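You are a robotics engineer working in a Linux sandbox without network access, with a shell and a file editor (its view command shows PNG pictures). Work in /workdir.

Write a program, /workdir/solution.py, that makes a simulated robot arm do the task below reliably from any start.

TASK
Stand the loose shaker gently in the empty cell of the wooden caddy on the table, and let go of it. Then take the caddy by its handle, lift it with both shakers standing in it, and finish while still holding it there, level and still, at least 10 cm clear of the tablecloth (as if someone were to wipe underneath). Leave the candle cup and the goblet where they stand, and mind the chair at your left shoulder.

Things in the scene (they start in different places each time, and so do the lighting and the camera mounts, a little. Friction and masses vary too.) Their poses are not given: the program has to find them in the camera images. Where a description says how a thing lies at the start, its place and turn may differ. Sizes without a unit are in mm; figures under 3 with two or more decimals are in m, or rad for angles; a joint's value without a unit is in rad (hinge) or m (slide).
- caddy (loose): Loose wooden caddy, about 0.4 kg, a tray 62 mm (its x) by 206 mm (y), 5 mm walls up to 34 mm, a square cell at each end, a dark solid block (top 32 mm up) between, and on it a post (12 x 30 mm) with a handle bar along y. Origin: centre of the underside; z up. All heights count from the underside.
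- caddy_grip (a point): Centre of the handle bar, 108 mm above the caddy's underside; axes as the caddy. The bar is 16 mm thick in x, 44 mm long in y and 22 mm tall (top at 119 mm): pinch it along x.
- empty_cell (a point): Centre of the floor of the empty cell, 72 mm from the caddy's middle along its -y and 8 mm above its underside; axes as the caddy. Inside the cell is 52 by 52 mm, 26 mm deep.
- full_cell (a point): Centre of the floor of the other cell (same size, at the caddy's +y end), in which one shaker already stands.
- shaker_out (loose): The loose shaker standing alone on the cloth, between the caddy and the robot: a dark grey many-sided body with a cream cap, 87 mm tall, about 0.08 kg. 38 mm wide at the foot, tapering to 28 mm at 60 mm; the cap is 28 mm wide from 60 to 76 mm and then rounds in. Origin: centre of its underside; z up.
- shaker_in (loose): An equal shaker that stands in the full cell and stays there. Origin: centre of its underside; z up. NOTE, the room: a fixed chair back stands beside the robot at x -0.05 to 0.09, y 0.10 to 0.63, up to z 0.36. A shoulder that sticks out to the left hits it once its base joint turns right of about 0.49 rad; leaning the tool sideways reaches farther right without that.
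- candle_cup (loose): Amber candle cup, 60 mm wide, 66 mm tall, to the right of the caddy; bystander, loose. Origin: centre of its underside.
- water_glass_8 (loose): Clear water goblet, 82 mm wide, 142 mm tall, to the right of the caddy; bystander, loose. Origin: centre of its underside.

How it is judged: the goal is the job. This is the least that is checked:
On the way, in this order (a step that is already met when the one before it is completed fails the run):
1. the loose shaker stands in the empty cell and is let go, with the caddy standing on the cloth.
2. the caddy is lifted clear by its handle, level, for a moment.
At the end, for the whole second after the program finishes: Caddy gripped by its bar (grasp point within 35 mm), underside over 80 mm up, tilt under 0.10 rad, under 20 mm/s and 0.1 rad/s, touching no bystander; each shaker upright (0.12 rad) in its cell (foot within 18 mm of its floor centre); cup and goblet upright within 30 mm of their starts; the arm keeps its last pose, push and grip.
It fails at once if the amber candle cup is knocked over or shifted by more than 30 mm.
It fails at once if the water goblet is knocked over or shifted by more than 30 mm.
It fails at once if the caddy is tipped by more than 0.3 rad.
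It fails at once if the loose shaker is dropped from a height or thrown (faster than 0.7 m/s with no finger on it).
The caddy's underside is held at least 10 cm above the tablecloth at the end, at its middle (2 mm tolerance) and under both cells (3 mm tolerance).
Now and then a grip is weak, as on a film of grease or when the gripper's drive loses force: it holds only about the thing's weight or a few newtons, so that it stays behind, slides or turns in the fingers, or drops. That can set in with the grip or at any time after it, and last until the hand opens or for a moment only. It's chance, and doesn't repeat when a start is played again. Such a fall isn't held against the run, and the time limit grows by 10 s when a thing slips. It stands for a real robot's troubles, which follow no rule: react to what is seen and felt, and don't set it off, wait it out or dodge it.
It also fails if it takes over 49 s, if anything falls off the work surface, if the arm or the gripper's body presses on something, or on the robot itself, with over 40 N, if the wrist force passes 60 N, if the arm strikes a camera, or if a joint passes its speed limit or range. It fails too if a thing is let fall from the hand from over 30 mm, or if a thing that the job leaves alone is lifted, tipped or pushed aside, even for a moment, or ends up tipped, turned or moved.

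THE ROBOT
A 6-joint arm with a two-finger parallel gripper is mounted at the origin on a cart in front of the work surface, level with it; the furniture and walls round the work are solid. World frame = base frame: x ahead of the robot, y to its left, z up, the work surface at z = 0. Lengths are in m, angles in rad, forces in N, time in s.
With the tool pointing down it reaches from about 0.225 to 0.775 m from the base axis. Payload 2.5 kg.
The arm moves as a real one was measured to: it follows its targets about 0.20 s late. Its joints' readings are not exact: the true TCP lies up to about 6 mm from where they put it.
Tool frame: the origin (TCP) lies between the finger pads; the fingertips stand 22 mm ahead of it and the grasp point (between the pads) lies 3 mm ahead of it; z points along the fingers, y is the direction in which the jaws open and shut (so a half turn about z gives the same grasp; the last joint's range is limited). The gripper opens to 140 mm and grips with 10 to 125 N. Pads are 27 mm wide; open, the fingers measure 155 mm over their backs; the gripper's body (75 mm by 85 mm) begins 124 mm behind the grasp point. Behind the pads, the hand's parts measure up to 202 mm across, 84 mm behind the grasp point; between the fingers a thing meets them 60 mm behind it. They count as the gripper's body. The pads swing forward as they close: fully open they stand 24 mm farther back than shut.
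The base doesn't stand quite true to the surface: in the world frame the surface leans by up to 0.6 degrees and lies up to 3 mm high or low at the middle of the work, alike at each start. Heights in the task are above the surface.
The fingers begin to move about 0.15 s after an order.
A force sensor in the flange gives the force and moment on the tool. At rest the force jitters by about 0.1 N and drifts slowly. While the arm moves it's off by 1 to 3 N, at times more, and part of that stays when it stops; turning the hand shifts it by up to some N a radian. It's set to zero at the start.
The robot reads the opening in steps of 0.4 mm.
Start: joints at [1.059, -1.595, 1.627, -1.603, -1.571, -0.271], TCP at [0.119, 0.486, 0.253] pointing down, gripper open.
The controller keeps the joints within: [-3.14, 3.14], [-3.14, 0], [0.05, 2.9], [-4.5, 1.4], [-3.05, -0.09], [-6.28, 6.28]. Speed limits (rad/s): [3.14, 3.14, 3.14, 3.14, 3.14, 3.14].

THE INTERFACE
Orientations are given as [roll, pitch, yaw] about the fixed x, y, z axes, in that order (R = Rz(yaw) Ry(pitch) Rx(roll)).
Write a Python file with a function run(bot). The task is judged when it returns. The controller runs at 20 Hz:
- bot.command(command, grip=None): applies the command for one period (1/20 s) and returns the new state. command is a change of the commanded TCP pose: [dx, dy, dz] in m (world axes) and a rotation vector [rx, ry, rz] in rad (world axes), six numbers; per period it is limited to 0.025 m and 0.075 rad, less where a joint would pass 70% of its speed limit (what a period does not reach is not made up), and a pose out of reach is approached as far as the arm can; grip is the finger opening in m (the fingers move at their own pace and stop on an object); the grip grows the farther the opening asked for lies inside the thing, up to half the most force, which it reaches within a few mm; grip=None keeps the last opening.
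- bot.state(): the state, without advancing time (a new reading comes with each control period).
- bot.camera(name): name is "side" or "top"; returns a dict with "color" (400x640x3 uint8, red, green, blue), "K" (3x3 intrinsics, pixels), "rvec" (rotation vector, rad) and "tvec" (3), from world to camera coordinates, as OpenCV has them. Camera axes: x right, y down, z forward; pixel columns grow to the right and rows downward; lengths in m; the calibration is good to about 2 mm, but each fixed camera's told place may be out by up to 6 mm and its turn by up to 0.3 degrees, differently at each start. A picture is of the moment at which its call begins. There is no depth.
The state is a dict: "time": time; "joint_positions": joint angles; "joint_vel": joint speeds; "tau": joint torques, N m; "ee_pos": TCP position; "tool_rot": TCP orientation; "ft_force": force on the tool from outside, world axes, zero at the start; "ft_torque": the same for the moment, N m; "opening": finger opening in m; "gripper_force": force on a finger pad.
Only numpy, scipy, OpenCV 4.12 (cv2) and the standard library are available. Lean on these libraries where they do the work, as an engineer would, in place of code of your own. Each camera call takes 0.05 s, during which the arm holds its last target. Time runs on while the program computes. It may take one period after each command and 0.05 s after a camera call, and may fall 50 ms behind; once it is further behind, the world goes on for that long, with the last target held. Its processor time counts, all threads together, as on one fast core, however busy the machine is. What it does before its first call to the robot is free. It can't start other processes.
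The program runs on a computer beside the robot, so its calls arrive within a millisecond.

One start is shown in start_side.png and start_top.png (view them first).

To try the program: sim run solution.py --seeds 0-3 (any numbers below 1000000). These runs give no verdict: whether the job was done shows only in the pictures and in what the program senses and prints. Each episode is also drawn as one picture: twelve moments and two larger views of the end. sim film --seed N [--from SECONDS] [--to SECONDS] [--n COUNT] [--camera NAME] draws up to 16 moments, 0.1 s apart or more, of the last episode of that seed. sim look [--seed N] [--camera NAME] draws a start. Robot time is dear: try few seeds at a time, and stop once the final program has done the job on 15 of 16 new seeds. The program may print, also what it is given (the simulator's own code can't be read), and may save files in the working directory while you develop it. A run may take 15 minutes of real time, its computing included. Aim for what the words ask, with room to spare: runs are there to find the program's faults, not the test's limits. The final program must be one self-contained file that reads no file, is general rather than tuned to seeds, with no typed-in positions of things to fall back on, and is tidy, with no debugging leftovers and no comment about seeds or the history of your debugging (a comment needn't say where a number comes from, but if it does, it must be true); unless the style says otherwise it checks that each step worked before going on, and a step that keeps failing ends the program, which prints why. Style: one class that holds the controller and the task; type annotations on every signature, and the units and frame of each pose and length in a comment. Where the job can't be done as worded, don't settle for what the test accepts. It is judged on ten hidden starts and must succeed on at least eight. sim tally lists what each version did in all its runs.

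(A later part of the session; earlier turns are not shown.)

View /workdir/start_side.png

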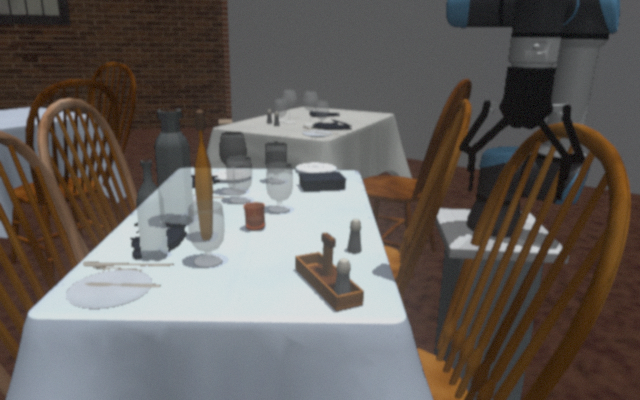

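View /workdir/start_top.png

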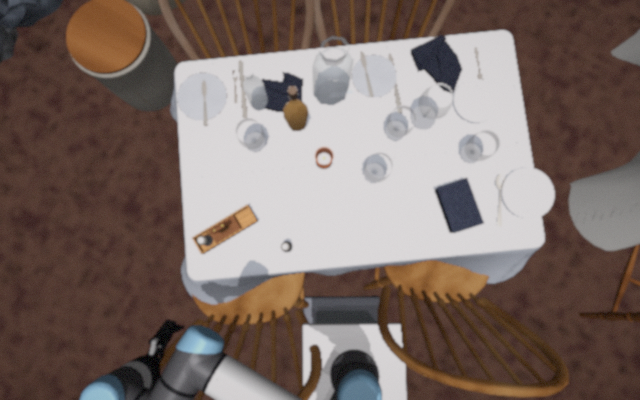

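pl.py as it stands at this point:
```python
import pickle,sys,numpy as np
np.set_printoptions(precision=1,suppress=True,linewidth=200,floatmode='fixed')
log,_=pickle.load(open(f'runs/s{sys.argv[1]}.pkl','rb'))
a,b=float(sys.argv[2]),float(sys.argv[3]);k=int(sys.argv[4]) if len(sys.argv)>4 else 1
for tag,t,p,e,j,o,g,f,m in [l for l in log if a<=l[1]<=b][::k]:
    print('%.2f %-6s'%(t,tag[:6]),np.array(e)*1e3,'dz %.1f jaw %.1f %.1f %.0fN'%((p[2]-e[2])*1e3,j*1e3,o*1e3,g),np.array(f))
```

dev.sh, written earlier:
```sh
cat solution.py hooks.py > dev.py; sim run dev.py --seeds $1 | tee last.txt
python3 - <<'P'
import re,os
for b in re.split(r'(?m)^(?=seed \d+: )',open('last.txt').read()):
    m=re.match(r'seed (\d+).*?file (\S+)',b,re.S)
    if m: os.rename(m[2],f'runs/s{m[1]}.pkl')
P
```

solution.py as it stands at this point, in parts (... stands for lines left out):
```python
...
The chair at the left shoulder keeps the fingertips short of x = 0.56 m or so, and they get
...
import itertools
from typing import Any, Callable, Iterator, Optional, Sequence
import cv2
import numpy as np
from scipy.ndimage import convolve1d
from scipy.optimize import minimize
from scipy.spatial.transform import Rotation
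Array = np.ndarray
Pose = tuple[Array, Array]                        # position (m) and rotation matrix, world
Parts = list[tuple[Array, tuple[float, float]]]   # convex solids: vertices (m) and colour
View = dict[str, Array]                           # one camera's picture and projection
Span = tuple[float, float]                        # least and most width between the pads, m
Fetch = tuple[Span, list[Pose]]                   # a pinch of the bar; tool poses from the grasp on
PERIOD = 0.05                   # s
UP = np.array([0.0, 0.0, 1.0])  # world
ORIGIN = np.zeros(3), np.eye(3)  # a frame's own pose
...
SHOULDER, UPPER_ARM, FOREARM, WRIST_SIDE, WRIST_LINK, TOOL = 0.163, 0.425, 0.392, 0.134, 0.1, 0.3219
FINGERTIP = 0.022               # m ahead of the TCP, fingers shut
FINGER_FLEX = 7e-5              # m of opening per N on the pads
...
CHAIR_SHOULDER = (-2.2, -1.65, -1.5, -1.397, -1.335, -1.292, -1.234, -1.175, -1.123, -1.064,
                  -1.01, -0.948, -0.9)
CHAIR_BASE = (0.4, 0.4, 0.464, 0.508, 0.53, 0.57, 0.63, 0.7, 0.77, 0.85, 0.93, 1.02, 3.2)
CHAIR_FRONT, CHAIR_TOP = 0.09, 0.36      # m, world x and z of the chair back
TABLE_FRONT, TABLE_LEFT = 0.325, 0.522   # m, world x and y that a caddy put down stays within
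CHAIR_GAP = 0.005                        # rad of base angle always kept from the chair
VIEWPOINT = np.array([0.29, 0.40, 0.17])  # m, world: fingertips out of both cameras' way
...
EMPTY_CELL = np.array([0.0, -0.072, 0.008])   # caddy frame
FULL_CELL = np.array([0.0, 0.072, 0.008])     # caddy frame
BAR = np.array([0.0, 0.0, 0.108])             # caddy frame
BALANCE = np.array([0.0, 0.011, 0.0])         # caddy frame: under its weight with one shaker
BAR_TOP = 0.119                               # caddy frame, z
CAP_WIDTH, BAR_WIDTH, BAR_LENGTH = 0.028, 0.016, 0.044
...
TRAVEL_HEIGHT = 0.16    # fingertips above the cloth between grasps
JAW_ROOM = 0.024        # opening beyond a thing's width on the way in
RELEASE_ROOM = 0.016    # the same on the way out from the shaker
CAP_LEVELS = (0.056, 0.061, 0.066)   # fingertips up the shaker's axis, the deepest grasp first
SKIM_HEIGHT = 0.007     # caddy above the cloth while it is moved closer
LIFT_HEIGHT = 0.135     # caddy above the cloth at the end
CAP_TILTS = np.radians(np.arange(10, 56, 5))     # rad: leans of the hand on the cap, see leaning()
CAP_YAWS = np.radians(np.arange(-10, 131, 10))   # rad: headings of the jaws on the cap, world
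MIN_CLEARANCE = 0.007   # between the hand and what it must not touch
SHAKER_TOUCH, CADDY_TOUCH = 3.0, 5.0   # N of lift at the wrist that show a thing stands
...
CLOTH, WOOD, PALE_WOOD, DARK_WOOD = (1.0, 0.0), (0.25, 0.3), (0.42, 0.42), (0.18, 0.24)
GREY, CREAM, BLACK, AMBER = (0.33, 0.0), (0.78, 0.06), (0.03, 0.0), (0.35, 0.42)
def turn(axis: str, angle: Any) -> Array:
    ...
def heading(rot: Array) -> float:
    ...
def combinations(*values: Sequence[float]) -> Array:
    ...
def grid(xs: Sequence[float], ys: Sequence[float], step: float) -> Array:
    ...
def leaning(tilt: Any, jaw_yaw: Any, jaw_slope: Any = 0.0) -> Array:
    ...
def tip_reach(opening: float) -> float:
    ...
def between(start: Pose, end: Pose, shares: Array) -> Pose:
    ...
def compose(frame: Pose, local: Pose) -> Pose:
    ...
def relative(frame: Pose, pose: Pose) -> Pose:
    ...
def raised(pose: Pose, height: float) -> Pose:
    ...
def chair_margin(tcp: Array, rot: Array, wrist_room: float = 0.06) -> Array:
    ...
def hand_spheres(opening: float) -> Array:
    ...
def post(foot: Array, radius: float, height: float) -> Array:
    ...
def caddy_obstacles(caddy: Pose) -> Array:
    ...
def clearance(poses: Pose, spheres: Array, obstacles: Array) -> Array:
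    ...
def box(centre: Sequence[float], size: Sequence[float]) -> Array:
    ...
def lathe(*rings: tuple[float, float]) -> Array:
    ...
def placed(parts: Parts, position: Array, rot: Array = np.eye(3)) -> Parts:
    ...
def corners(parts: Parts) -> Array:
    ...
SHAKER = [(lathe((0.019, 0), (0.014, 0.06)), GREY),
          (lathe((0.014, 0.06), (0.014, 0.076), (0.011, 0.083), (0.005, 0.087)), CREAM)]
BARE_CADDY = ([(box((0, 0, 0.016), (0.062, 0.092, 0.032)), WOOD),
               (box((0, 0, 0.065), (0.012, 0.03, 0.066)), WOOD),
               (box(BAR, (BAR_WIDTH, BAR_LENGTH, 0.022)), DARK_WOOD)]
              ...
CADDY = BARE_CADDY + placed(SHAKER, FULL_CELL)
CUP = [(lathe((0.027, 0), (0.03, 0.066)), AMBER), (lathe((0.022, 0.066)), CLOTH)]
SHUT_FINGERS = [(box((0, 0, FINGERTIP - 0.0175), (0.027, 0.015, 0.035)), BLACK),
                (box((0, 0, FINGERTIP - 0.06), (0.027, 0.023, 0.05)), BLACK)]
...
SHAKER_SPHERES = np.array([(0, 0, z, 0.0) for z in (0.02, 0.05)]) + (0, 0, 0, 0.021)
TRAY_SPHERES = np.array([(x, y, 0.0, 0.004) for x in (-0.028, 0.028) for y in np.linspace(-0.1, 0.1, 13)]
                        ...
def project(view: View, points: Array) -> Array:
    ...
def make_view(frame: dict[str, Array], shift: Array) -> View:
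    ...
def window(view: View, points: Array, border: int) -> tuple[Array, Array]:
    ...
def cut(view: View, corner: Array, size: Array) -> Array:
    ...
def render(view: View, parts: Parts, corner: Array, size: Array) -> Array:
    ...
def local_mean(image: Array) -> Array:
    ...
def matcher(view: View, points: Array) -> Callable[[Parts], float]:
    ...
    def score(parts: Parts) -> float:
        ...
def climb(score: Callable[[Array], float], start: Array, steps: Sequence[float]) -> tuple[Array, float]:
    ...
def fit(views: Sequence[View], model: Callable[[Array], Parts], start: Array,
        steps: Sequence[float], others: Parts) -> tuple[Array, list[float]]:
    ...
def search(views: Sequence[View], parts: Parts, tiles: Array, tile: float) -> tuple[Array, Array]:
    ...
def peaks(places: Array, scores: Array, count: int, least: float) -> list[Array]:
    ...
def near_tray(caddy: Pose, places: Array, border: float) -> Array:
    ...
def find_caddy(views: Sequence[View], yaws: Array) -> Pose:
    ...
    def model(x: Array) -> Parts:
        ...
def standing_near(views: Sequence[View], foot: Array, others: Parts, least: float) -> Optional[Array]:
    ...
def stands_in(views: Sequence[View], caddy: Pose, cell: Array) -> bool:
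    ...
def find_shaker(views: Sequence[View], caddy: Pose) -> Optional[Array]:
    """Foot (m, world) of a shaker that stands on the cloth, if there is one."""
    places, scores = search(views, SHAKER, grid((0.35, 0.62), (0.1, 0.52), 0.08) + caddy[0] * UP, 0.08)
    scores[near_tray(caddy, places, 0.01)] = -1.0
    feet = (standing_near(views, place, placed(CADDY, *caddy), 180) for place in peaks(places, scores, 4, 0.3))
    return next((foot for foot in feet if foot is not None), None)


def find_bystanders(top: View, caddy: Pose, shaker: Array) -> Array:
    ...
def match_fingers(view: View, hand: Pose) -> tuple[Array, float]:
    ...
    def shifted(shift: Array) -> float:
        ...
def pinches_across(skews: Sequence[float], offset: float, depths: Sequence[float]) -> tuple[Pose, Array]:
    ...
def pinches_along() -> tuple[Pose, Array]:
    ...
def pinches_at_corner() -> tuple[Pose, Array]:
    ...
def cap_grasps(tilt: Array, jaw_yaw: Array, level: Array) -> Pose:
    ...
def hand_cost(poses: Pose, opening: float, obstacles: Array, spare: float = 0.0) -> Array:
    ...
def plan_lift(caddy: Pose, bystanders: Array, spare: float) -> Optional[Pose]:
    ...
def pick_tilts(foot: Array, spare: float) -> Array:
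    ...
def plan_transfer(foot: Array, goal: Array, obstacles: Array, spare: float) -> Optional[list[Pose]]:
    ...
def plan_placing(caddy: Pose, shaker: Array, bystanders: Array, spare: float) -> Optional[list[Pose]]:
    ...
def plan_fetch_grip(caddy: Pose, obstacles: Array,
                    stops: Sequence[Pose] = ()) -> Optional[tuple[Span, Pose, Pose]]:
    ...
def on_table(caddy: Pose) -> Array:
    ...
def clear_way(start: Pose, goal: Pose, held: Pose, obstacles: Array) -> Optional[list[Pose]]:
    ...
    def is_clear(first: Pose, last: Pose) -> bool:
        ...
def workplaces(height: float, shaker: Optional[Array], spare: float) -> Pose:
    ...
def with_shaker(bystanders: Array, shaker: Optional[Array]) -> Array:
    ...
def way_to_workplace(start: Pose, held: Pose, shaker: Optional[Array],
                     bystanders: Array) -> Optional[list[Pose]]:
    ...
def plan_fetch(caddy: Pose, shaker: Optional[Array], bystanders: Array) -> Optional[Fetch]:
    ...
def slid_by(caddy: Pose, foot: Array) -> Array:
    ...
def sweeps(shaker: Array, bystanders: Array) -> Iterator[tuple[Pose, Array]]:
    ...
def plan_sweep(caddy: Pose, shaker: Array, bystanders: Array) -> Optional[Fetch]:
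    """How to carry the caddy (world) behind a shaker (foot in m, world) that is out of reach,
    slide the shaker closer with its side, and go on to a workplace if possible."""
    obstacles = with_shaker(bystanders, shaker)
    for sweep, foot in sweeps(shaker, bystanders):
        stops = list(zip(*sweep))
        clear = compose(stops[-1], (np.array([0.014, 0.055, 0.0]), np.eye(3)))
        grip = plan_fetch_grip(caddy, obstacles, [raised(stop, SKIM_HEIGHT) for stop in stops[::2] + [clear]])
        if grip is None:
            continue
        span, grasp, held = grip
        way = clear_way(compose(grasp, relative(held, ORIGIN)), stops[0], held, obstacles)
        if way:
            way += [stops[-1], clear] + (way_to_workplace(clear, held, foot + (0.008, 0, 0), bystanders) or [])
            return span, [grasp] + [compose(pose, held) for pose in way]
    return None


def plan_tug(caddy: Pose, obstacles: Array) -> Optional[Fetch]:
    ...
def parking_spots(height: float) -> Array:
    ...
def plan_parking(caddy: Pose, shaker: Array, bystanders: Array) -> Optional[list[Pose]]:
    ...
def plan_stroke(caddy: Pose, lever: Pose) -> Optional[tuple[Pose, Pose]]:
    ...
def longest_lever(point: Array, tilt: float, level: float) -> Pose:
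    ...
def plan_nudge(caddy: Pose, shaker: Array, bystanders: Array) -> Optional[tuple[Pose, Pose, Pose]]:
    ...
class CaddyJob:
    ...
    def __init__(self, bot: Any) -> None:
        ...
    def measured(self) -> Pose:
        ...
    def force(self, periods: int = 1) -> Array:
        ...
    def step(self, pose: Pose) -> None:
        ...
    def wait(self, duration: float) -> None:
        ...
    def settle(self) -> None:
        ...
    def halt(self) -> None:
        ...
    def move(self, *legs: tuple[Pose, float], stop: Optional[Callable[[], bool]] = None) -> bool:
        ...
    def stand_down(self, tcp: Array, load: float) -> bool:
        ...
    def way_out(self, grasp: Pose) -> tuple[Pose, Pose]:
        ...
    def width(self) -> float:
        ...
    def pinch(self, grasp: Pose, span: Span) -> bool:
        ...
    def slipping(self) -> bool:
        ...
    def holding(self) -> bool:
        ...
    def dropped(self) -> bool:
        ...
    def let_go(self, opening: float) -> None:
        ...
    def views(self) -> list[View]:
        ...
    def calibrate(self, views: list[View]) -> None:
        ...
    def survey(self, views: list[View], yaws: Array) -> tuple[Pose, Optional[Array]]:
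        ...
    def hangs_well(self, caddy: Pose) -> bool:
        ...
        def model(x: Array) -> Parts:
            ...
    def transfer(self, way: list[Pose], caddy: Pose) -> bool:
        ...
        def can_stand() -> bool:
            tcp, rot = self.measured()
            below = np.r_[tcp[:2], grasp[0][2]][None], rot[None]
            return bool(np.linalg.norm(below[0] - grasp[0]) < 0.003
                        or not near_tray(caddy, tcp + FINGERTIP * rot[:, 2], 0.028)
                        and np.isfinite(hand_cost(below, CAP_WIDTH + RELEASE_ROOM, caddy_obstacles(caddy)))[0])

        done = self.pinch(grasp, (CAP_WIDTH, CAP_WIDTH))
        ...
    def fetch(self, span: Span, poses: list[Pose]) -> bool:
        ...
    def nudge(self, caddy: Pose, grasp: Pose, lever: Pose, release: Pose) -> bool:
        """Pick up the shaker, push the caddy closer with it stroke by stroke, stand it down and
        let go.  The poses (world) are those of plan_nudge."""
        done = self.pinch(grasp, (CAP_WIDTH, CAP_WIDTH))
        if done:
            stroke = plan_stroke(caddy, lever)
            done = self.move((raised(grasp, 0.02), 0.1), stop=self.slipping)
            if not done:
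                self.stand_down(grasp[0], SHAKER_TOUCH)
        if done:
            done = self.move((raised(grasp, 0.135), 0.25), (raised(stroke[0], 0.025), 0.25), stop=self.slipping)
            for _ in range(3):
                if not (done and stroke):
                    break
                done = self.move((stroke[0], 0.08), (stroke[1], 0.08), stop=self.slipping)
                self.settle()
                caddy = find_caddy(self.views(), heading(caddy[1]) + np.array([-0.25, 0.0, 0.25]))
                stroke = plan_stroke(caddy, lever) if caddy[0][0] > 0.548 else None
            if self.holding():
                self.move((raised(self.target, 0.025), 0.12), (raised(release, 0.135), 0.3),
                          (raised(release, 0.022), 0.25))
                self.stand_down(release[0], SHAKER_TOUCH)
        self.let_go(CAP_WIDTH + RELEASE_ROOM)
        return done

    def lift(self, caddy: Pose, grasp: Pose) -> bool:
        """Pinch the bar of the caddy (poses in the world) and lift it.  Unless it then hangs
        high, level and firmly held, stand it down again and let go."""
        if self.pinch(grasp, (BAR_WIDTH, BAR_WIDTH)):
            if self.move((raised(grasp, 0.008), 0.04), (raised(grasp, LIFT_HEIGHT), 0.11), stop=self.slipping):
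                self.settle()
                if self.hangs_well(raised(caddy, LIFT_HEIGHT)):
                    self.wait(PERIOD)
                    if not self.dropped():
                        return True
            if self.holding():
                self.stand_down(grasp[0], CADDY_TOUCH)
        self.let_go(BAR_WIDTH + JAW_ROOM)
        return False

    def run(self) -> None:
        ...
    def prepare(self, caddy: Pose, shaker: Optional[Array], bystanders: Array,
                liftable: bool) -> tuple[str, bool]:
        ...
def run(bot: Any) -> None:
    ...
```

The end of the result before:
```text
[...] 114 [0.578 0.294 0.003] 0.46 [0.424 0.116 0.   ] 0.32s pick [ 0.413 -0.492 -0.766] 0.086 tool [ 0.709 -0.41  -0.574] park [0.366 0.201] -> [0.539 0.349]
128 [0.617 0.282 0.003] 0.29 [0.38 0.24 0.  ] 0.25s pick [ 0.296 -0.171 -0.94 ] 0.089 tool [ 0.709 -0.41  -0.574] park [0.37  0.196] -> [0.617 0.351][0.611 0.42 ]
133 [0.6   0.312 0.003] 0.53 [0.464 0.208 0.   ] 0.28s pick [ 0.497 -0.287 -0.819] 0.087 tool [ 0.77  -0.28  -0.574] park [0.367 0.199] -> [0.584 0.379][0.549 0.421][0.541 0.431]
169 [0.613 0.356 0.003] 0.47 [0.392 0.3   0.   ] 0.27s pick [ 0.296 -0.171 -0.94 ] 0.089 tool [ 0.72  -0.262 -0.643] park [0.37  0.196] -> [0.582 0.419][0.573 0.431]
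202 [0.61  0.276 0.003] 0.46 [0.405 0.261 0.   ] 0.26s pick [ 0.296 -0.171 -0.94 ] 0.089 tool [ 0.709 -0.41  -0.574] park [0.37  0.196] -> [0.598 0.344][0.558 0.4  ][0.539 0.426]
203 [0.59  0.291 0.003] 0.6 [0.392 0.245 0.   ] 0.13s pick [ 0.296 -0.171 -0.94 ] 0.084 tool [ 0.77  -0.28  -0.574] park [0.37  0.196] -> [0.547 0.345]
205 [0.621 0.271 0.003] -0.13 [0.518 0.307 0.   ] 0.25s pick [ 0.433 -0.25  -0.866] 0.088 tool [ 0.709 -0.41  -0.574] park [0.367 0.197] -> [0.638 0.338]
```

```bash
cd /workdir && python3 - <<'P'
s=open('solution.py').read()
def rep(a,b):
    global s
    assert s.count(a)==1,(s.count(a),a)
    s=s.replace(a,b)
rep('''    feet = (standing_near(views, place, placed(CADDY, *caddy), 180) for place in peaks(places, scores, 4, 0.3))
''','''    others = placed(CADDY, *caddy)
    feet = (standing_near(views, place, others, 180) for place in peaks(places, scores, 4, 0.3))
''')
rep('''            way += [stops[-1], clear] + (way_to_workplace(clear, held, foot + (0.008, 0, 0), bystanders) or [])
''','''            way += [stops[-1], clear]
            way += way_to_workplace(clear, held, foot + (0.008, 0, 0), bystanders) or []
''')
rep('''            tcp, rot = self.measured()
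            below = np.r_[tcp[:2], grasp[0][2]][None], rot[None]
            return bool(np.linalg.norm(below[0] - grasp[0]) < 0.003
                        or not near_tray(caddy, tcp + FINGERTIP * rot[:, 2], 0.028)
                        and np.isfinite(hand_cost(below, CAP_WIDTH + RELEASE_ROOM, caddy_obstacles(caddy)))[0])
''','''            tcp, rot = self.measured()
            below = np.r_[tcp[:2], grasp[0][2]][None], rot
            if np.linalg.norm(below[0] - grasp[0]) < 0.003:
                return True
            return bool(not near_tray(caddy, tcp + FINGERTIP * rot[:, 2], 0.028)
                        and hand_cost(below, CAP_WIDTH + RELEASE_ROOM, caddy_obstacles(caddy))[0] < np.inf)
''')
rep('''            done = self.move((raised(grasp, 0.135), 0.25), (raised(stroke[0], 0.025), 0.25), stop=self.slipping)
''','''            done = self.move((raised(grasp, 0.135), 0.25), (raised(stroke[0], 0.025), 0.25),
                             stop=self.slipping)
''')
rep('''            if self.move((raised(grasp, 0.008), 0.04), (raised(grasp, LIFT_HEIGHT), 0.11), stop=self.slipping):
''','''            if self.move((raised(grasp, 0.008), 0.04), (raised(grasp, LIFT_HEIGHT), 0.11),
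                         stop=self.slipping):
''')
open('solution.py','w').write(s)
P
bash dev.sh 202,114,133,2
```

```text
seed 202: ran (50.55 s, 1.1 s of it while the program computed)
  peaks (forces smoothed over 0.04 s; joint_speed as a share of its limit): {'wrist_N': 9.85, 'joint_speed': 0.47}
  printed:
    2.20 calibrate ([array([0.8219, 2.8966]), array([0.1979, 0.3229])], array([0.4681, 0.366 , 0.1775]))
        fit [0.4054 0.2606] [533. 317.]
    2.20 survey (array([0.6096, 0.276 , 0.0038]), 0.463, array([0.4054, 0.2606, 0.0038]))
    file runs/r9534247.pkl
    5.30 pinch (True, array([28., 28.]), 'got 26.7 62N', 'z', array([ 0.3 , -0.17, -0.94]), 'F', array([-2.1, -0.7,  3.3]))
    6.60 stand_down (True, 'dz -4.0')
    Nudging the caddy closer failed; looking again.
        fit [0.4077 0.2627] [526. 313.]
    8.55 survey (array([0.6097, 0.276 , 0.0038]), 0.462, array([0.4077, 0.2627, 0.0038]))
    11.73 pinch (True, array([28., 28.]), 'got 26.7 62N', 'z', array([ 0.3 , -0.17, -0.94]), 'F', array([-2.9, -0.6,  3.1]))
        tracked [0.5922 0.3413 0.0041] 0.719
        tracked [0.5446 0.3916 0.0039] 0.725
    21.98 stand_down (True, 'dz -1.2')
        fit [0.3757 0.1916] [660. 304.]
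    24.07 survey (array([0.5444, 0.3907, 0.0032]), 0.72, array([0.3757, 0.1916, 0.0032]))
    28.12 pinch (True, array([16., 37.]), 'got 18.2 61N', 'z', array([ 0.57, -0.26, -0.78]), 'F', array([-1.2,  0.2,  1.1]))
    32.27 stand_down (True, 'dz -0.8')
        fit [0.375  0.1914] [678. 295.]
    33.98 survey (array([0.4332, 0.3882, 0.0024]), 1.046, array([0.375 , 0.1914, 0.0024]))
    37.32 pinch (True, array([28., 28.]), 'got 27.8 62N', 'z', array([ 0.37, -0.21, -0.91]), 'F', array([-2.7, -1.6,  2.6]))
    41.82 stand_down (True, 'dz 4.8')
        fit [0.4965 0.3519] [583. 275.]
        fit [0.3702 0.424 ] [642. 285.]
    43.82 survey (array([0.4327, 0.3885, 0.0032]), 1.039, None)
    46.75 pinch (True, array([16., 16.]), 'got 18.6 61N', 'z', array([ 0.11, -0.06, -0.99]), 'F', array([-2.4, -1.5,  2.5]))
        fit [0.0002 0.0046] [3346.]
        fit [0.0002 0.0053] [3346.]
    49.10 hangs_well (True, np.float64(5.65))
    Done: the caddy is held up with both shakers in it.
    49.25 end
seed 114: ran (43.96 s, 0.96 s of it while the program computed)
  peaks (forces smoothed over 0.04 s; joint_speed as a share of its limit): {'wrist_N': 8.18, 'joint_speed': 0.5}
  printed:
    2.20 calibrate ([array([0.4209, 1.5131]), array([1.0685, 4.2345])], array([0.4481, 0.376 , 0.1775]))
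        fit [0.4266 0.1122] [613. 259.]
    2.20 survey (array([0.5797, 0.2918, 0.0033]), 0.451, array([0.4266, 0.1122, 0.0033]))
    file runs/r11212922.pkl
    5.73 pinch (True, array([28., 28.]), 'got 26.2 62N', 'z', array([ 0.54, -0.45, -0.71]), 'F', array([-1.9,  2.5,  2.2]))
        tracked [0.5509 0.3492 0.0027] 0.53
        tracked [0.5424 0.3607 0.0031] 0.541
    15.09 stand_down (True, 'dz 1.3')
        fit [0.3759 0.1893] [648. 270.]
    17.29 survey (array([0.5422, 0.3614, 0.0033]), 0.539, array([0.3759, 0.1893, 0.0033]))
    20.84 pinch (True, array([44., 48.]), 'got 48.2 40N', 'z', array([ 0.57, -0.04, -0.82]), 'F', array([-2.7,  1.3, -1.5]))
    24.89 stand_down (True, 'dz 0.9')
        fit [0.3758 0.1895] [620. 268.]
    26.99 survey (array([0.4151, 0.3578, 0.0028]), 0.53, array([0.3758, 0.1895, 0.0028]))
    30.51 pinch (True, array([28., 28.]), 'got 27.8 62N', 'z', array([ 0.17, -0.3 , -0.94]), 'F', array([-2. ,  1.4,  5.2]))
    34.66 stand_down (True, 'dz 3.2')
        fit [0.4529 0.2955] [465. 291.]
        fit [0.378  0.4224] [551. 309.]
    36.86 survey (array([0.4151, 0.3576, 0.0031]), 0.528, None)
    40.16 pinch (True, array([16., 16.]), 'got 18.6 61N', 'z', array([ 0.1 , -0.16, -0.98]), 'F', array([-1.5,  1.7,  2.8]))
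        fit [-0.001   0.0114] [2531.]
        fit [-0.0008  0.011 ] [2539.]
    42.51 hangs_well (True, np.float64(6.77))
    Done: the caddy is held up with both shakers in it.
    42.66 end
seed 133: ran (43.14 s, 0.99 s of it while the program computed)
  peaks (forces smoothed over 0.04 s; joint_speed as a share of its limit): {'wrist_N': 7.16, 'joint_speed': 0.48}
  printed:
    2.20 calibrate ([array([2.4159, 1.7863]), array([-1.6224, -0.5091])], array([0.4281, 0.356 , 0.1775]))
        fit [0.466 0.2  ] [680. 278.]
    2.20 survey (array([0.6022, 0.3083, 0.0042]), 0.513, array([0.466 , 0.2   , 0.0042]))
    file runs/r13280625.pkl
    5.34 pinch (True, array([28., 28.]), 'got 26.6 62N', 'z', array([ 0.5 , -0.29, -0.82]), 'F', array([-0.5, -1.2,  3.7]))
        tracked [0.5793 0.37   0.0051] 0.632
        tracked [0.5405 0.4065 0.0042] 0.665
    15.13 stand_down (True, 'dz -0.9')
        fit [0.3757 0.1917] [644. 274.]
    17.18 survey (array([0.5399, 0.4067, 0.0043]), 0.665, array([0.3757, 0.1917, 0.0043]))
    20.86 pinch (True, array([44., 48.]), 'got 48.9 61N', 'z', array([ 0.57,  0.03, -0.82]), 'F', array([-1.7, -2. ,  3.9]))
    24.06 stand_down (True, 'dz 6.0')
        fit [0.3757 0.1913] [647. 276.]
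    26.31 survey (array([0.4322, 0.401 , 0.0037]), 0.658, array([0.3757, 0.1913, 0.0037]))
    29.64 pinch (True, array([28., 28.]), 'got 27.8 62N', 'z', array([ 0.27, -0.32, -0.91]), 'F', array([-0.7, -1.5,  4.2]))
    34.04 stand_down (True, 'dz 4.4')
        fit [0.4763 0.3427] [507. 303.]
        fit [0.3881 0.4554] [649. 329.]
    36.09 survey (array([0.4325, 0.4005, 0.004 ]), 0.666, None)
    39.34 pinch (True, array([16., 16.]), 'got 18.6 61N', 'z', array([ 0.12, -0.15, -0.98]), 'F', array([-0.9, -1.5,  3.6]))
        fit [-0.0018 -0.0044] [3380.]
        fit [-0.0018 -0.0044] [3376.]
    41.69 hangs_well (True, np.float64(7.34))
    Done: the caddy is held up with both shakers in it.
    41.84 end
seed 2: ran (45.78 s, 1.07 s of it while the program computed)
  peaks (forces smoothed over 0.04 s; joint_speed as a share of its limit): {'wrist_N': 7.98, 'joint_speed': 0.46}
  printed:
    2.20 calibrate ([array([-1.5052,  4.862 ]), array([-1.3678, -0.5268])], array([0.3881, 0.366 , 0.1775]))
        fit [0.4871 0.1891] [599. 285.]
    2.20 survey (array([0.5967, 0.2848, 0.002 ]), 0.211, array([0.4871, 0.1891, 0.002 ]))
    file runs/r13647011.pkl
    5.53 pinch (True, array([28., 28.]), 'got 27.5 63N', 'z', array([ 0.49, -0.41, -0.77]), 'F', array([-1.4,  1.5,  4.2]))
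        tracked [0.5873 0.3522 0.0024] 0.285
        tracked [0.5593 0.414  0.0024] 0.273
        tracked [0.5535 0.4274 0.0015] 0.269
    16.76 stand_down (True, 'dz -1.2')
        fit [0.3754 0.1919] [667. 285.]
    18.81 survey (array([0.5527, 0.4272, 0.0013]), 0.269, array([0.3754, 0.1919, 0.0013]))
    22.23 pinch (True, array([44., 48.]), 'got 48.8 61N', 'z', array([ 0.7 , -0.11, -0.71]), 'F', array([-3. ,  1.4,  1.3]))
    26.68 stand_down (True, 'dz -2.1')
        fit [0.3754 0.1912] [664. 286.]
    29.12 survey (array([0.4293, 0.4172, 0.0005]), 0.783, array([0.3754, 0.1912, 0.0005]))
    32.48 pinch (True, array([28., 28.]), 'got 28.2 62N', 'z', array([ 0.22, -0.26, -0.94]), 'F', array([-1.6,  0.6,  5. ]))
    36.93 stand_down (True, 'dz 4.7')
        fit [0.4802 0.3671] [573. 292.]
        fit [0.3772 0.4716] [667. 285.]
    38.83 survey (array([0.4292, 0.4172, 0.0007]), 0.784, None)
    41.98 pinch (True, array([16., 16.]), 'got 18.6 61N', 'z', array([ 0.13, -0.14, -0.98]), 'F', array([-0.3,  1.2,  1.4]))
        fit [-0.0006  0.0033] [3438.]
        fit [-0.0003  0.0038] [3442.]
    44.33 hangs_well (True, np.float64(6.63))
    Done: the caddy is held up with both shakers in it.
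    44.48 end
seed 2 drawn, picture: /workdir/pics/film_63_2.png
seed 114 drawn, picture: /workdir/pics/film_63_114.png
seed 133 drawn, picture: /workdir/pics/film_63_133.png
seed 202 drawn, picture: /workdir/pics/film_63_202.png
4 run
```

View /workdir/pics/film_63_202.png

```bash
cd /workdir && python3 pl.py 202 5.0 7.0; echo; python3 pl.py 133 20.6 24.8 2; echo; python3 pl.py 114 20.3 22 1; sim tally | tail -3
```

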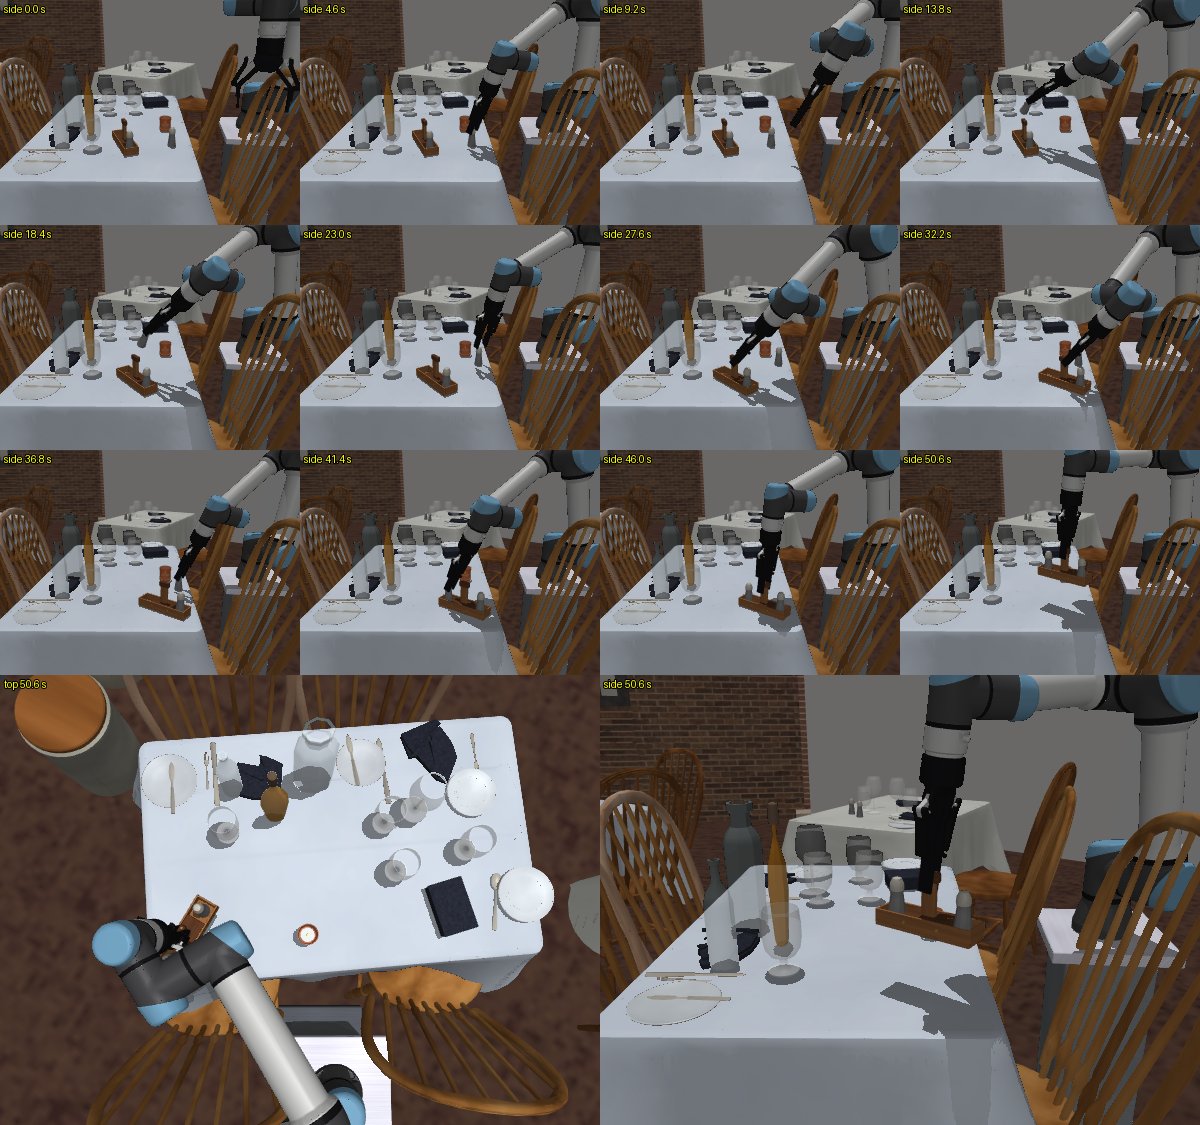

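```text
5.00 pinch  [399.0 264.3  90.1] dz 0.0 jaw 26.0 30.6 0N [-1.6 -0.2 -0.1]
5.05 pinch  [399.0 264.3  90.1] dz 0.0 jaw 18.0 29.1 0N [-2.1 -0.5  0.0]
5.10 pinch  [399.0 264.3  90.1] dz 0.0 jaw 18.0 27.5 1N [-1.8 -0.4 -0.1]
5.15 pinch  [399.0 264.3  90.1] dz -0.0 jaw 18.0 26.3 10N [-2.2 -0.5  0.5]
5.20 pinch  [399.2 264.3  90.4] dz -0.3 jaw 18.0 22.3 62N [-2.5 -0.5  3.1]
5.25 pinch  [399.2 264.3  90.4] dz -0.3 jaw 18.0 22.3 62N [-2.3 -0.9  3.2]
5.30 pinch  [399.2 264.3  90.4] dz -0.3 jaw 18.0 22.3 62N [-2.1 -0.7  3.3]
5.35        [399.2 264.3  90.4] dz 0.2 jaw 18.0 22.3 62N [-2.3 -1.1  3.2]
5.40        [399.3 264.2  90.6] dz 1.3 jaw 18.0 22.3 61N [-2.7 -1.4  5.2]
5.45        [399.2 264.3  90.7] dz 3.8 jaw 18.0 25.1 21N [-1.9 -0.6  1.6]
5.50        [399.0 264.3  91.1] dz -0.4 jaw 18.0 26.7 4N [-2.0  0.1 -0.3]
5.55 stand_ [399.0 264.3  91.6] dz -0.9 jaw 18.0 26.7 3N [-2.0 -0.5  0.2]
5.60 stand_ [399.1 264.3  91.7] dz -1.0 jaw 18.0 26.7 3N [-1.6 -0.6  0.7]
5.65 stand_ [399.1 264.3  91.4] dz -0.7 jaw 18.0 26.7 3N [-1.9 -0.2  0.0]
5.70 stand_ [399.2 264.3  91.2] dz -0.5 jaw 18.0 26.7 3N [-2.1 -0.3  0.2]
5.75 stand_ [399.2 264.3  91.1] dz -0.4 jaw 18.0 26.7 3N [-1.9 -0.5  0.2]
5.80 stand_ [399.2 264.2  90.9] dz -0.2 jaw 18.0 26.7 3N [-1.9 -0.2  0.3]
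5.85 stand_ [399.2 264.2  90.9] dz -0.2 jaw 18.0 26.7 3N [-1.6 -0.7  0.8]
5.90 stand_ [399.2 264.2  90.8] dz -0.3 jaw 18.0 26.7 3N [-1.9 -0.5  0.4]
5.95 stand_ [399.2 264.3  90.8] dz -0.5 jaw 18.0 26.7 3N [-2.2 -0.5  0.5]
6.00 stand_ [399.2 264.3  90.7] dz -0.8 jaw 18.0 26.7 3N [-1.7 -1.0  0.4]
6.05 stand_ [399.2 264.3  90.6] dz -1.0 jaw 18.0 26.7 3N [-1.7 -1.1  0.2]
6.10 stand_ [399.2 264.3  90.4] dz -1.2 jaw 18.0 26.7 3N [-1.8 -0.9  0.2]
6.15 stand_ [399.2 264.3  90.1] dz -1.3 jaw 18.0 27.1 3N [-1.8 -0.5  0.4]
6.20 stand_ [399.2 264.3  89.8] dz -1.4 jaw 18.0 27.1 3N [-2.0 -1.4  0.2]
6.25 stand_ [399.2 264.3  89.5] dz -1.5 jaw 18.0 27.1 3N [-1.7 -0.9 -0.1]
6.30 stand_ [399.1 264.3  89.1] dz -1.5 jaw 18.0 27.1 3N [-1.6 -0.9  0.1]
6.35 stand_ [399.1 264.3  88.8] dz -1.5 jaw 18.0 27.1 3N [-1.3 -0.9  0.3]
6.40 stand_ [399.1 264.3  88.4] dz -1.5 jaw 18.0 27.1 3N [-1.8 -1.1  0.3]
6.45 stand_ [399.1 264.3  88.0] dz -1.5 jaw 18.0 27.1 3N [-1.6 -0.7  0.0]
6.50 stand_ [399.1 264.3  87.6] dz -1.4 jaw 18.0 27.5 3N [-1.7 -0.2  0.2]
6.55 stand_ [399.1 264.3  87.3] dz -1.2 jaw 18.0 27.5 3N [-1.7 -0.1  0.4]
6.60 stand_ [399.0 264.3  87.0] dz -0.9 jaw 18.0 27.5 3N [-1.7 -0.8  0.2]
6.65        [399.0 264.3  86.7] dz -0.6 jaw 27.5 27.5 3N [-2.1 -0.8  0.1]
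6.70        [399.0 264.3  86.5] dz -0.4 jaw 29.5 27.5 3N [-1.7 -0.7  0.6]
6.75        [399.0 264.3  86.4] dz -0.3 jaw 31.5 27.5 3N [-1.6 -0.5  0.3]
6.80        [399.0 264.3  86.3] dz -0.2 jaw 34.5 27.5 5N [-1.8 -0.6  0.7]
6.85        [399.0 264.3  86.2] dz -0.1 jaw 44.0 29.5 0N [-1.7 -0.4 -0.7]
6.90        [399.0 264.3  86.1] dz -0.1 jaw 44.0 31.4 0N [-1.8 -0.3 -0.6]
6.95        [399.0 264.3  86.1] dz -0.0 jaw 44.0 34.2 0N [-1.7 -0.1 -0.1]
7.00        [399.0 264.3  86.1] dz -0.0 jaw 44.0 43.0 0N [-1.8 -0.3 -0.3]

20.61 pinch  [535.7 406.7 118.5] dz -0.2 jaw 34.0 45.8 35N [-1.6 -1.5  2.5]
20.71 pinch  [535.8 406.7 118.7] dz -0.4 jaw 34.0 44.6 61N [-1.8 -1.6  3.8]
20.81 pinch  [535.8 406.7 118.6] dz -0.4 jaw 34.0 44.6 61N [-1.7 -1.7  3.6]
20.91        [535.8 406.7 118.6] dz -0.2 jaw 34.0 44.6 61N [-1.5 -1.9  3.7]
21.01        [535.7 406.6 118.6] dz 1.2 jaw 34.0 44.2 62N [-0.2 -1.4  1.0]
21.11        [535.6 406.5 118.7] dz 3.7 jaw 34.0 44.2 62N [ 1.0 -1.6 -3.6]
21.21        [535.3 406.3 119.7] dz 4.9 jaw 34.0 44.2 62N [ 0.7 -1.7 -5.0]
21.31        [535.3 406.4 121.7] dz 3.6 jaw 34.0 44.2 62N [ 0.5 -1.1 -5.0]
21.41        [535.4 406.4 123.2] dz 2.0 jaw 34.0 44.2 62N [ 0.5 -1.0 -4.3]
21.51        [535.4 406.4 124.0] dz 1.3 jaw 34.0 44.2 62N [ 0.6 -1.0 -4.5]
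21.61        [535.3 406.4 124.3] dz 1.0 jaw 34.0 44.2 62N [ 0.7 -1.2 -4.5]
21.71        [534.6 406.4 124.5] dz 0.8 jaw 34.0 44.2 62N [ 1.6 -1.4 -3.7]
21.81        [531.5 406.3 124.6] dz 0.7 jaw 34.0 44.2 62N [ 1.8 -2.3 -3.5]
21.91        [525.9 406.2 124.6] dz 0.7 jaw 34.0 44.2 62N [ 1.3 -2.3 -3.1]
22.01        [518.9 406.1 124.7] dz 0.6 jaw 34.0 44.2 62N [ 1.2 -2.0 -3.5]
22.11        [511.4 406.1 124.7] dz 0.6 jaw 34.0 44.2 62N [ 2.5 -1.8 -3.4]
22.21        [503.7 406.0 124.7] dz 0.6 jaw 34.0 44.2 62N [ 1.3 -1.5 -2.5]
22.31        [495.9 405.8 124.7] dz 0.6 jaw 34.0 44.2 62N [ 1.2 -2.2 -3.0]
22.41        [488.1 405.7 124.7] dz 0.5 jaw 34.0 44.2 62N [ 1.3 -1.4 -2.8]
22.51        [480.2 405.6 124.7] dz 0.5 jaw 34.0 44.2 62N [ 0.9 -2.4 -3.3]
22.61        [472.4 405.5 124.7] dz 0.5 jaw 34.0 44.2 62N [ 1.3 -1.4 -3.3]
22.71        [464.6 405.4 124.8] dz 0.5 jaw 34.0 44.2 62N [ 1.7 -1.2 -3.4]
22.81        [456.7 405.3 124.8] dz 0.5 jaw 34.0 44.2 62N [ 0.7 -1.5 -4.5]
22.91        [448.9 405.2 124.8] dz 0.5 jaw 34.0 44.2 62N [ 1.5 -2.0 -3.0]
23.01        [441.0 405.0 124.8] dz 0.5 jaw 34.0 44.2 62N [ 2.2 -2.0 -2.3]
23.11        [434.0 404.9 124.8] dz 0.5 jaw 34.0 44.2 62N [ 1.5 -1.3 -3.0]
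23.21 stand_ [429.4 404.9 124.8] dz 0.4 jaw 34.0 44.2 62N [ 1.6 -1.8 -3.1]
23.31 stand_ [427.1 404.8 124.8] dz 0.4 jaw 34.0 44.2 62N [ 1.6 -1.5 -3.0]
23.41 stand_ [426.2 404.8 124.8] dz 0.5 jaw 34.0 44.2 62N [ 2.1 -2.2 -3.2]
23.51 stand_ [425.8 404.8 124.8] dz 0.4 jaw 34.0 44.2 62N [ 2.3 -1.7 -3.3]
23.61 stand_ [425.7 404.7 124.8] dz 0.1 jaw 34.0 44.2 62N [ 2.0 -2.0 -3.1]
23.71 stand_ [425.7 404.7 124.7] dz -0.3 jaw 34.0 44.2 62N [ 2.4 -2.1 -2.1]
23.81 stand_ [425.8 404.7 124.6] dz -0.3 jaw 34.0 44.2 62N [ 2.5 -2.5 -0.7]
23.91 stand_ [425.9 404.7 124.4] dz -0.6 jaw 34.0 44.2 62N [ 2.4 -3.2  0.6]
24.01 stand_ [425.9 404.7 124.2] dz -1.1 jaw 34.0 44.2 63N [ 2.1 -3.5  1.8]
24.11        [426.0 404.7 124.1] dz 0.2 jaw 44.2 44.2 63N [ 2.0 -4.1  3.4]
24.21        [426.0 404.7 124.2] dz 0.1 jaw 48.2 44.2 63N [ 2.0 -3.4  2.1]
24.31        [425.8 404.7 123.9] dz 0.3 jaw 72.1 46.2 24N [ 2.0 -1.8 -2.4]
24.41        [425.9 404.5 124.0] dz 0.3 jaw 72.1 50.9 0N [ 1.4 -1.5  0.3]
24.51        [425.9 404.7 124.2] dz 0.0 jaw 72.1 71.2 0N [ 1.1 -2.1  0.4]
24.61        [425.9 404.8 124.3] dz 1.8 jaw 72.1 72.0 0N [ 1.1 -2.3  0.3]
24.71        [425.3 404.7 125.1] dz 7.4 jaw 72.1 72.0 0N [ 1.1 -1.9  0.2]

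20.34 pinch  [535.0 361.9 121.6] dz -0.0 jaw 47.6 52.1 0N [-4.0  1.3 -1.4]
20.39 pinch  [535.0 361.9 121.6] dz -0.0 jaw 46.1 50.5 0N [-3.9  1.5 -1.5]
20.44 pinch  [534.9 362.0 121.5] dz 0.1 jaw 44.6 49.4 0N [-3.9  1.4 -2.1]
20.49 pinch  [534.9 362.0 121.5] dz 0.0 jaw 43.1 47.8 7N [-4.2  1.3 -1.6]
20.54 pinch  [534.9 362.1 121.6] dz -0.1 jaw 41.6 47.0 20N [-4.9  1.6 -0.8]
20.59 pinch  [535.0 362.1 121.8] dz -0.2 jaw 34.0 45.8 34N [-5.3  0.8  0.3]
20.64 pinch  [535.0 362.1 121.8] dz -0.3 jaw 34.0 45.0 48N [-5.5  0.9  0.9]
20.69 pinch  [535.0 362.1 121.9] dz -0.3 jaw 34.0 44.2 61N [-3.8  1.0 -0.2]
20.74 pinch  [535.1 362.1 121.9] dz -0.3 jaw 34.0 44.2 61N [-4.1  1.4  0.2]
20.79 pinch  [535.1 362.1 121.9] dz -0.3 jaw 34.0 44.2 61N [-4.0  1.4  0.7]
20.84 pinch  [535.0 362.0 121.8] dz -0.2 jaw 34.0 45.4 40N [-2.7  1.3 -1.5]
20.89        [535.0 362.0 121.7] dz 0.0 jaw 34.0 45.8 37N [-2.4  1.6 -1.2]
20.94        [535.1 362.0 121.7] dz 0.5 jaw 34.0 45.8 37N [-2.9  1.6 -1.6]
20.99        [535.0 362.0 121.7] dz 1.4 jaw 34.0 45.8 37N [-2.8  2.0 -2.5]
21.04        [534.9 361.9 121.8] dz 2.6 jaw 34.0 45.8 37N [-2.6  1.5 -4.0]
21.09        [534.8 361.9 121.9] dz 3.8 jaw 34.0 45.8 36N [-3.1  1.4 -5.5]
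21.14        [534.7 361.9 122.4] dz 4.6 jaw 34.0 45.8 36N [-3.8  2.2 -5.3]
21.19        [534.7 361.9 123.3] dz 4.7 jaw 34.0 45.8 36N [-3.4  1.7 -5.0]
21.24        [534.7 361.9 124.4] dz 4.0 jaw 34.0 43.8 64N [-3.8  2.3 -5.4]
21.29        [534.6 361.8 125.2] dz 3.4 jaw 34.0 43.8 62N [-3.1  1.3 -6.6]
21.34        [534.6 361.8 125.9] dz 2.7 jaw 34.0 43.8 62N [-3.6  1.3 -6.4]
21.39        [534.6 361.8 126.5] dz 2.0 jaw 34.0 43.8 62N [-3.4  1.8 -6.1]
21.44        [534.6 361.8 127.0] dz 1.6 jaw 34.0 43.8 62N [-3.1  1.9 -6.3]
21.49        [534.6 361.8 127.2] dz 1.3 jaw 34.0 43.8 62N [-3.6  1.7 -6.4]
21.54        [534.6 361.8 127.4] dz 1.1 jaw 34.0 43.8 62N [-3.6  1.8 -6.1]
21.59        [534.5 361.8 127.5] dz 1.0 jaw 34.0 43.8 62N [-3.5  1.8 -6.3]
21.64        [534.3 361.8 127.6] dz 1.0 jaw 34.0 43.8 62N [-3.3  2.1 -6.4]
21.69        [533.7 361.8 127.6] dz 0.9 jaw 34.0 43.8 62N [-2.7  1.8 -6.5]
21.74        [532.5 361.7 127.7] dz 0.9 jaw 34.0 43.8 62N [-2.5  2.1 -5.9]
21.79        [530.5 361.7 127.6] dz 0.9 jaw 34.0 43.8 62N [-2.8  2.3 -6.9]
21.84        [527.9 361.7 127.7] dz 0.9 jaw 34.0 43.8 62N [-3.6  2.2 -6.5]
21.89        [524.8 361.7 127.7] dz 0.9 jaw 34.0 43.8 62N [-4.0  1.7 -6.4]
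21.94        [521.4 361.7 127.7] dz 0.9 jaw 34.0 43.8 62N [-3.4  1.4 -6.1]
21.99        [517.8 361.6 127.7] dz 0.9 jaw 34.0 43.8 62N [-3.7  2.0 -6.3]
version 15, dev.py: 2 runs, on seeds 113,203; peak wrist force 8 N, highest fall 0 mm, largest shift of a thing to be left alone 0 mm
version 16, dev.py: 4 runs, on seeds 2,114,133,202; peak wrist force 10 N, highest fall 0 mm, largest shift of a thing to be left alone 0 mm
The program as it stands hasn't run.
```

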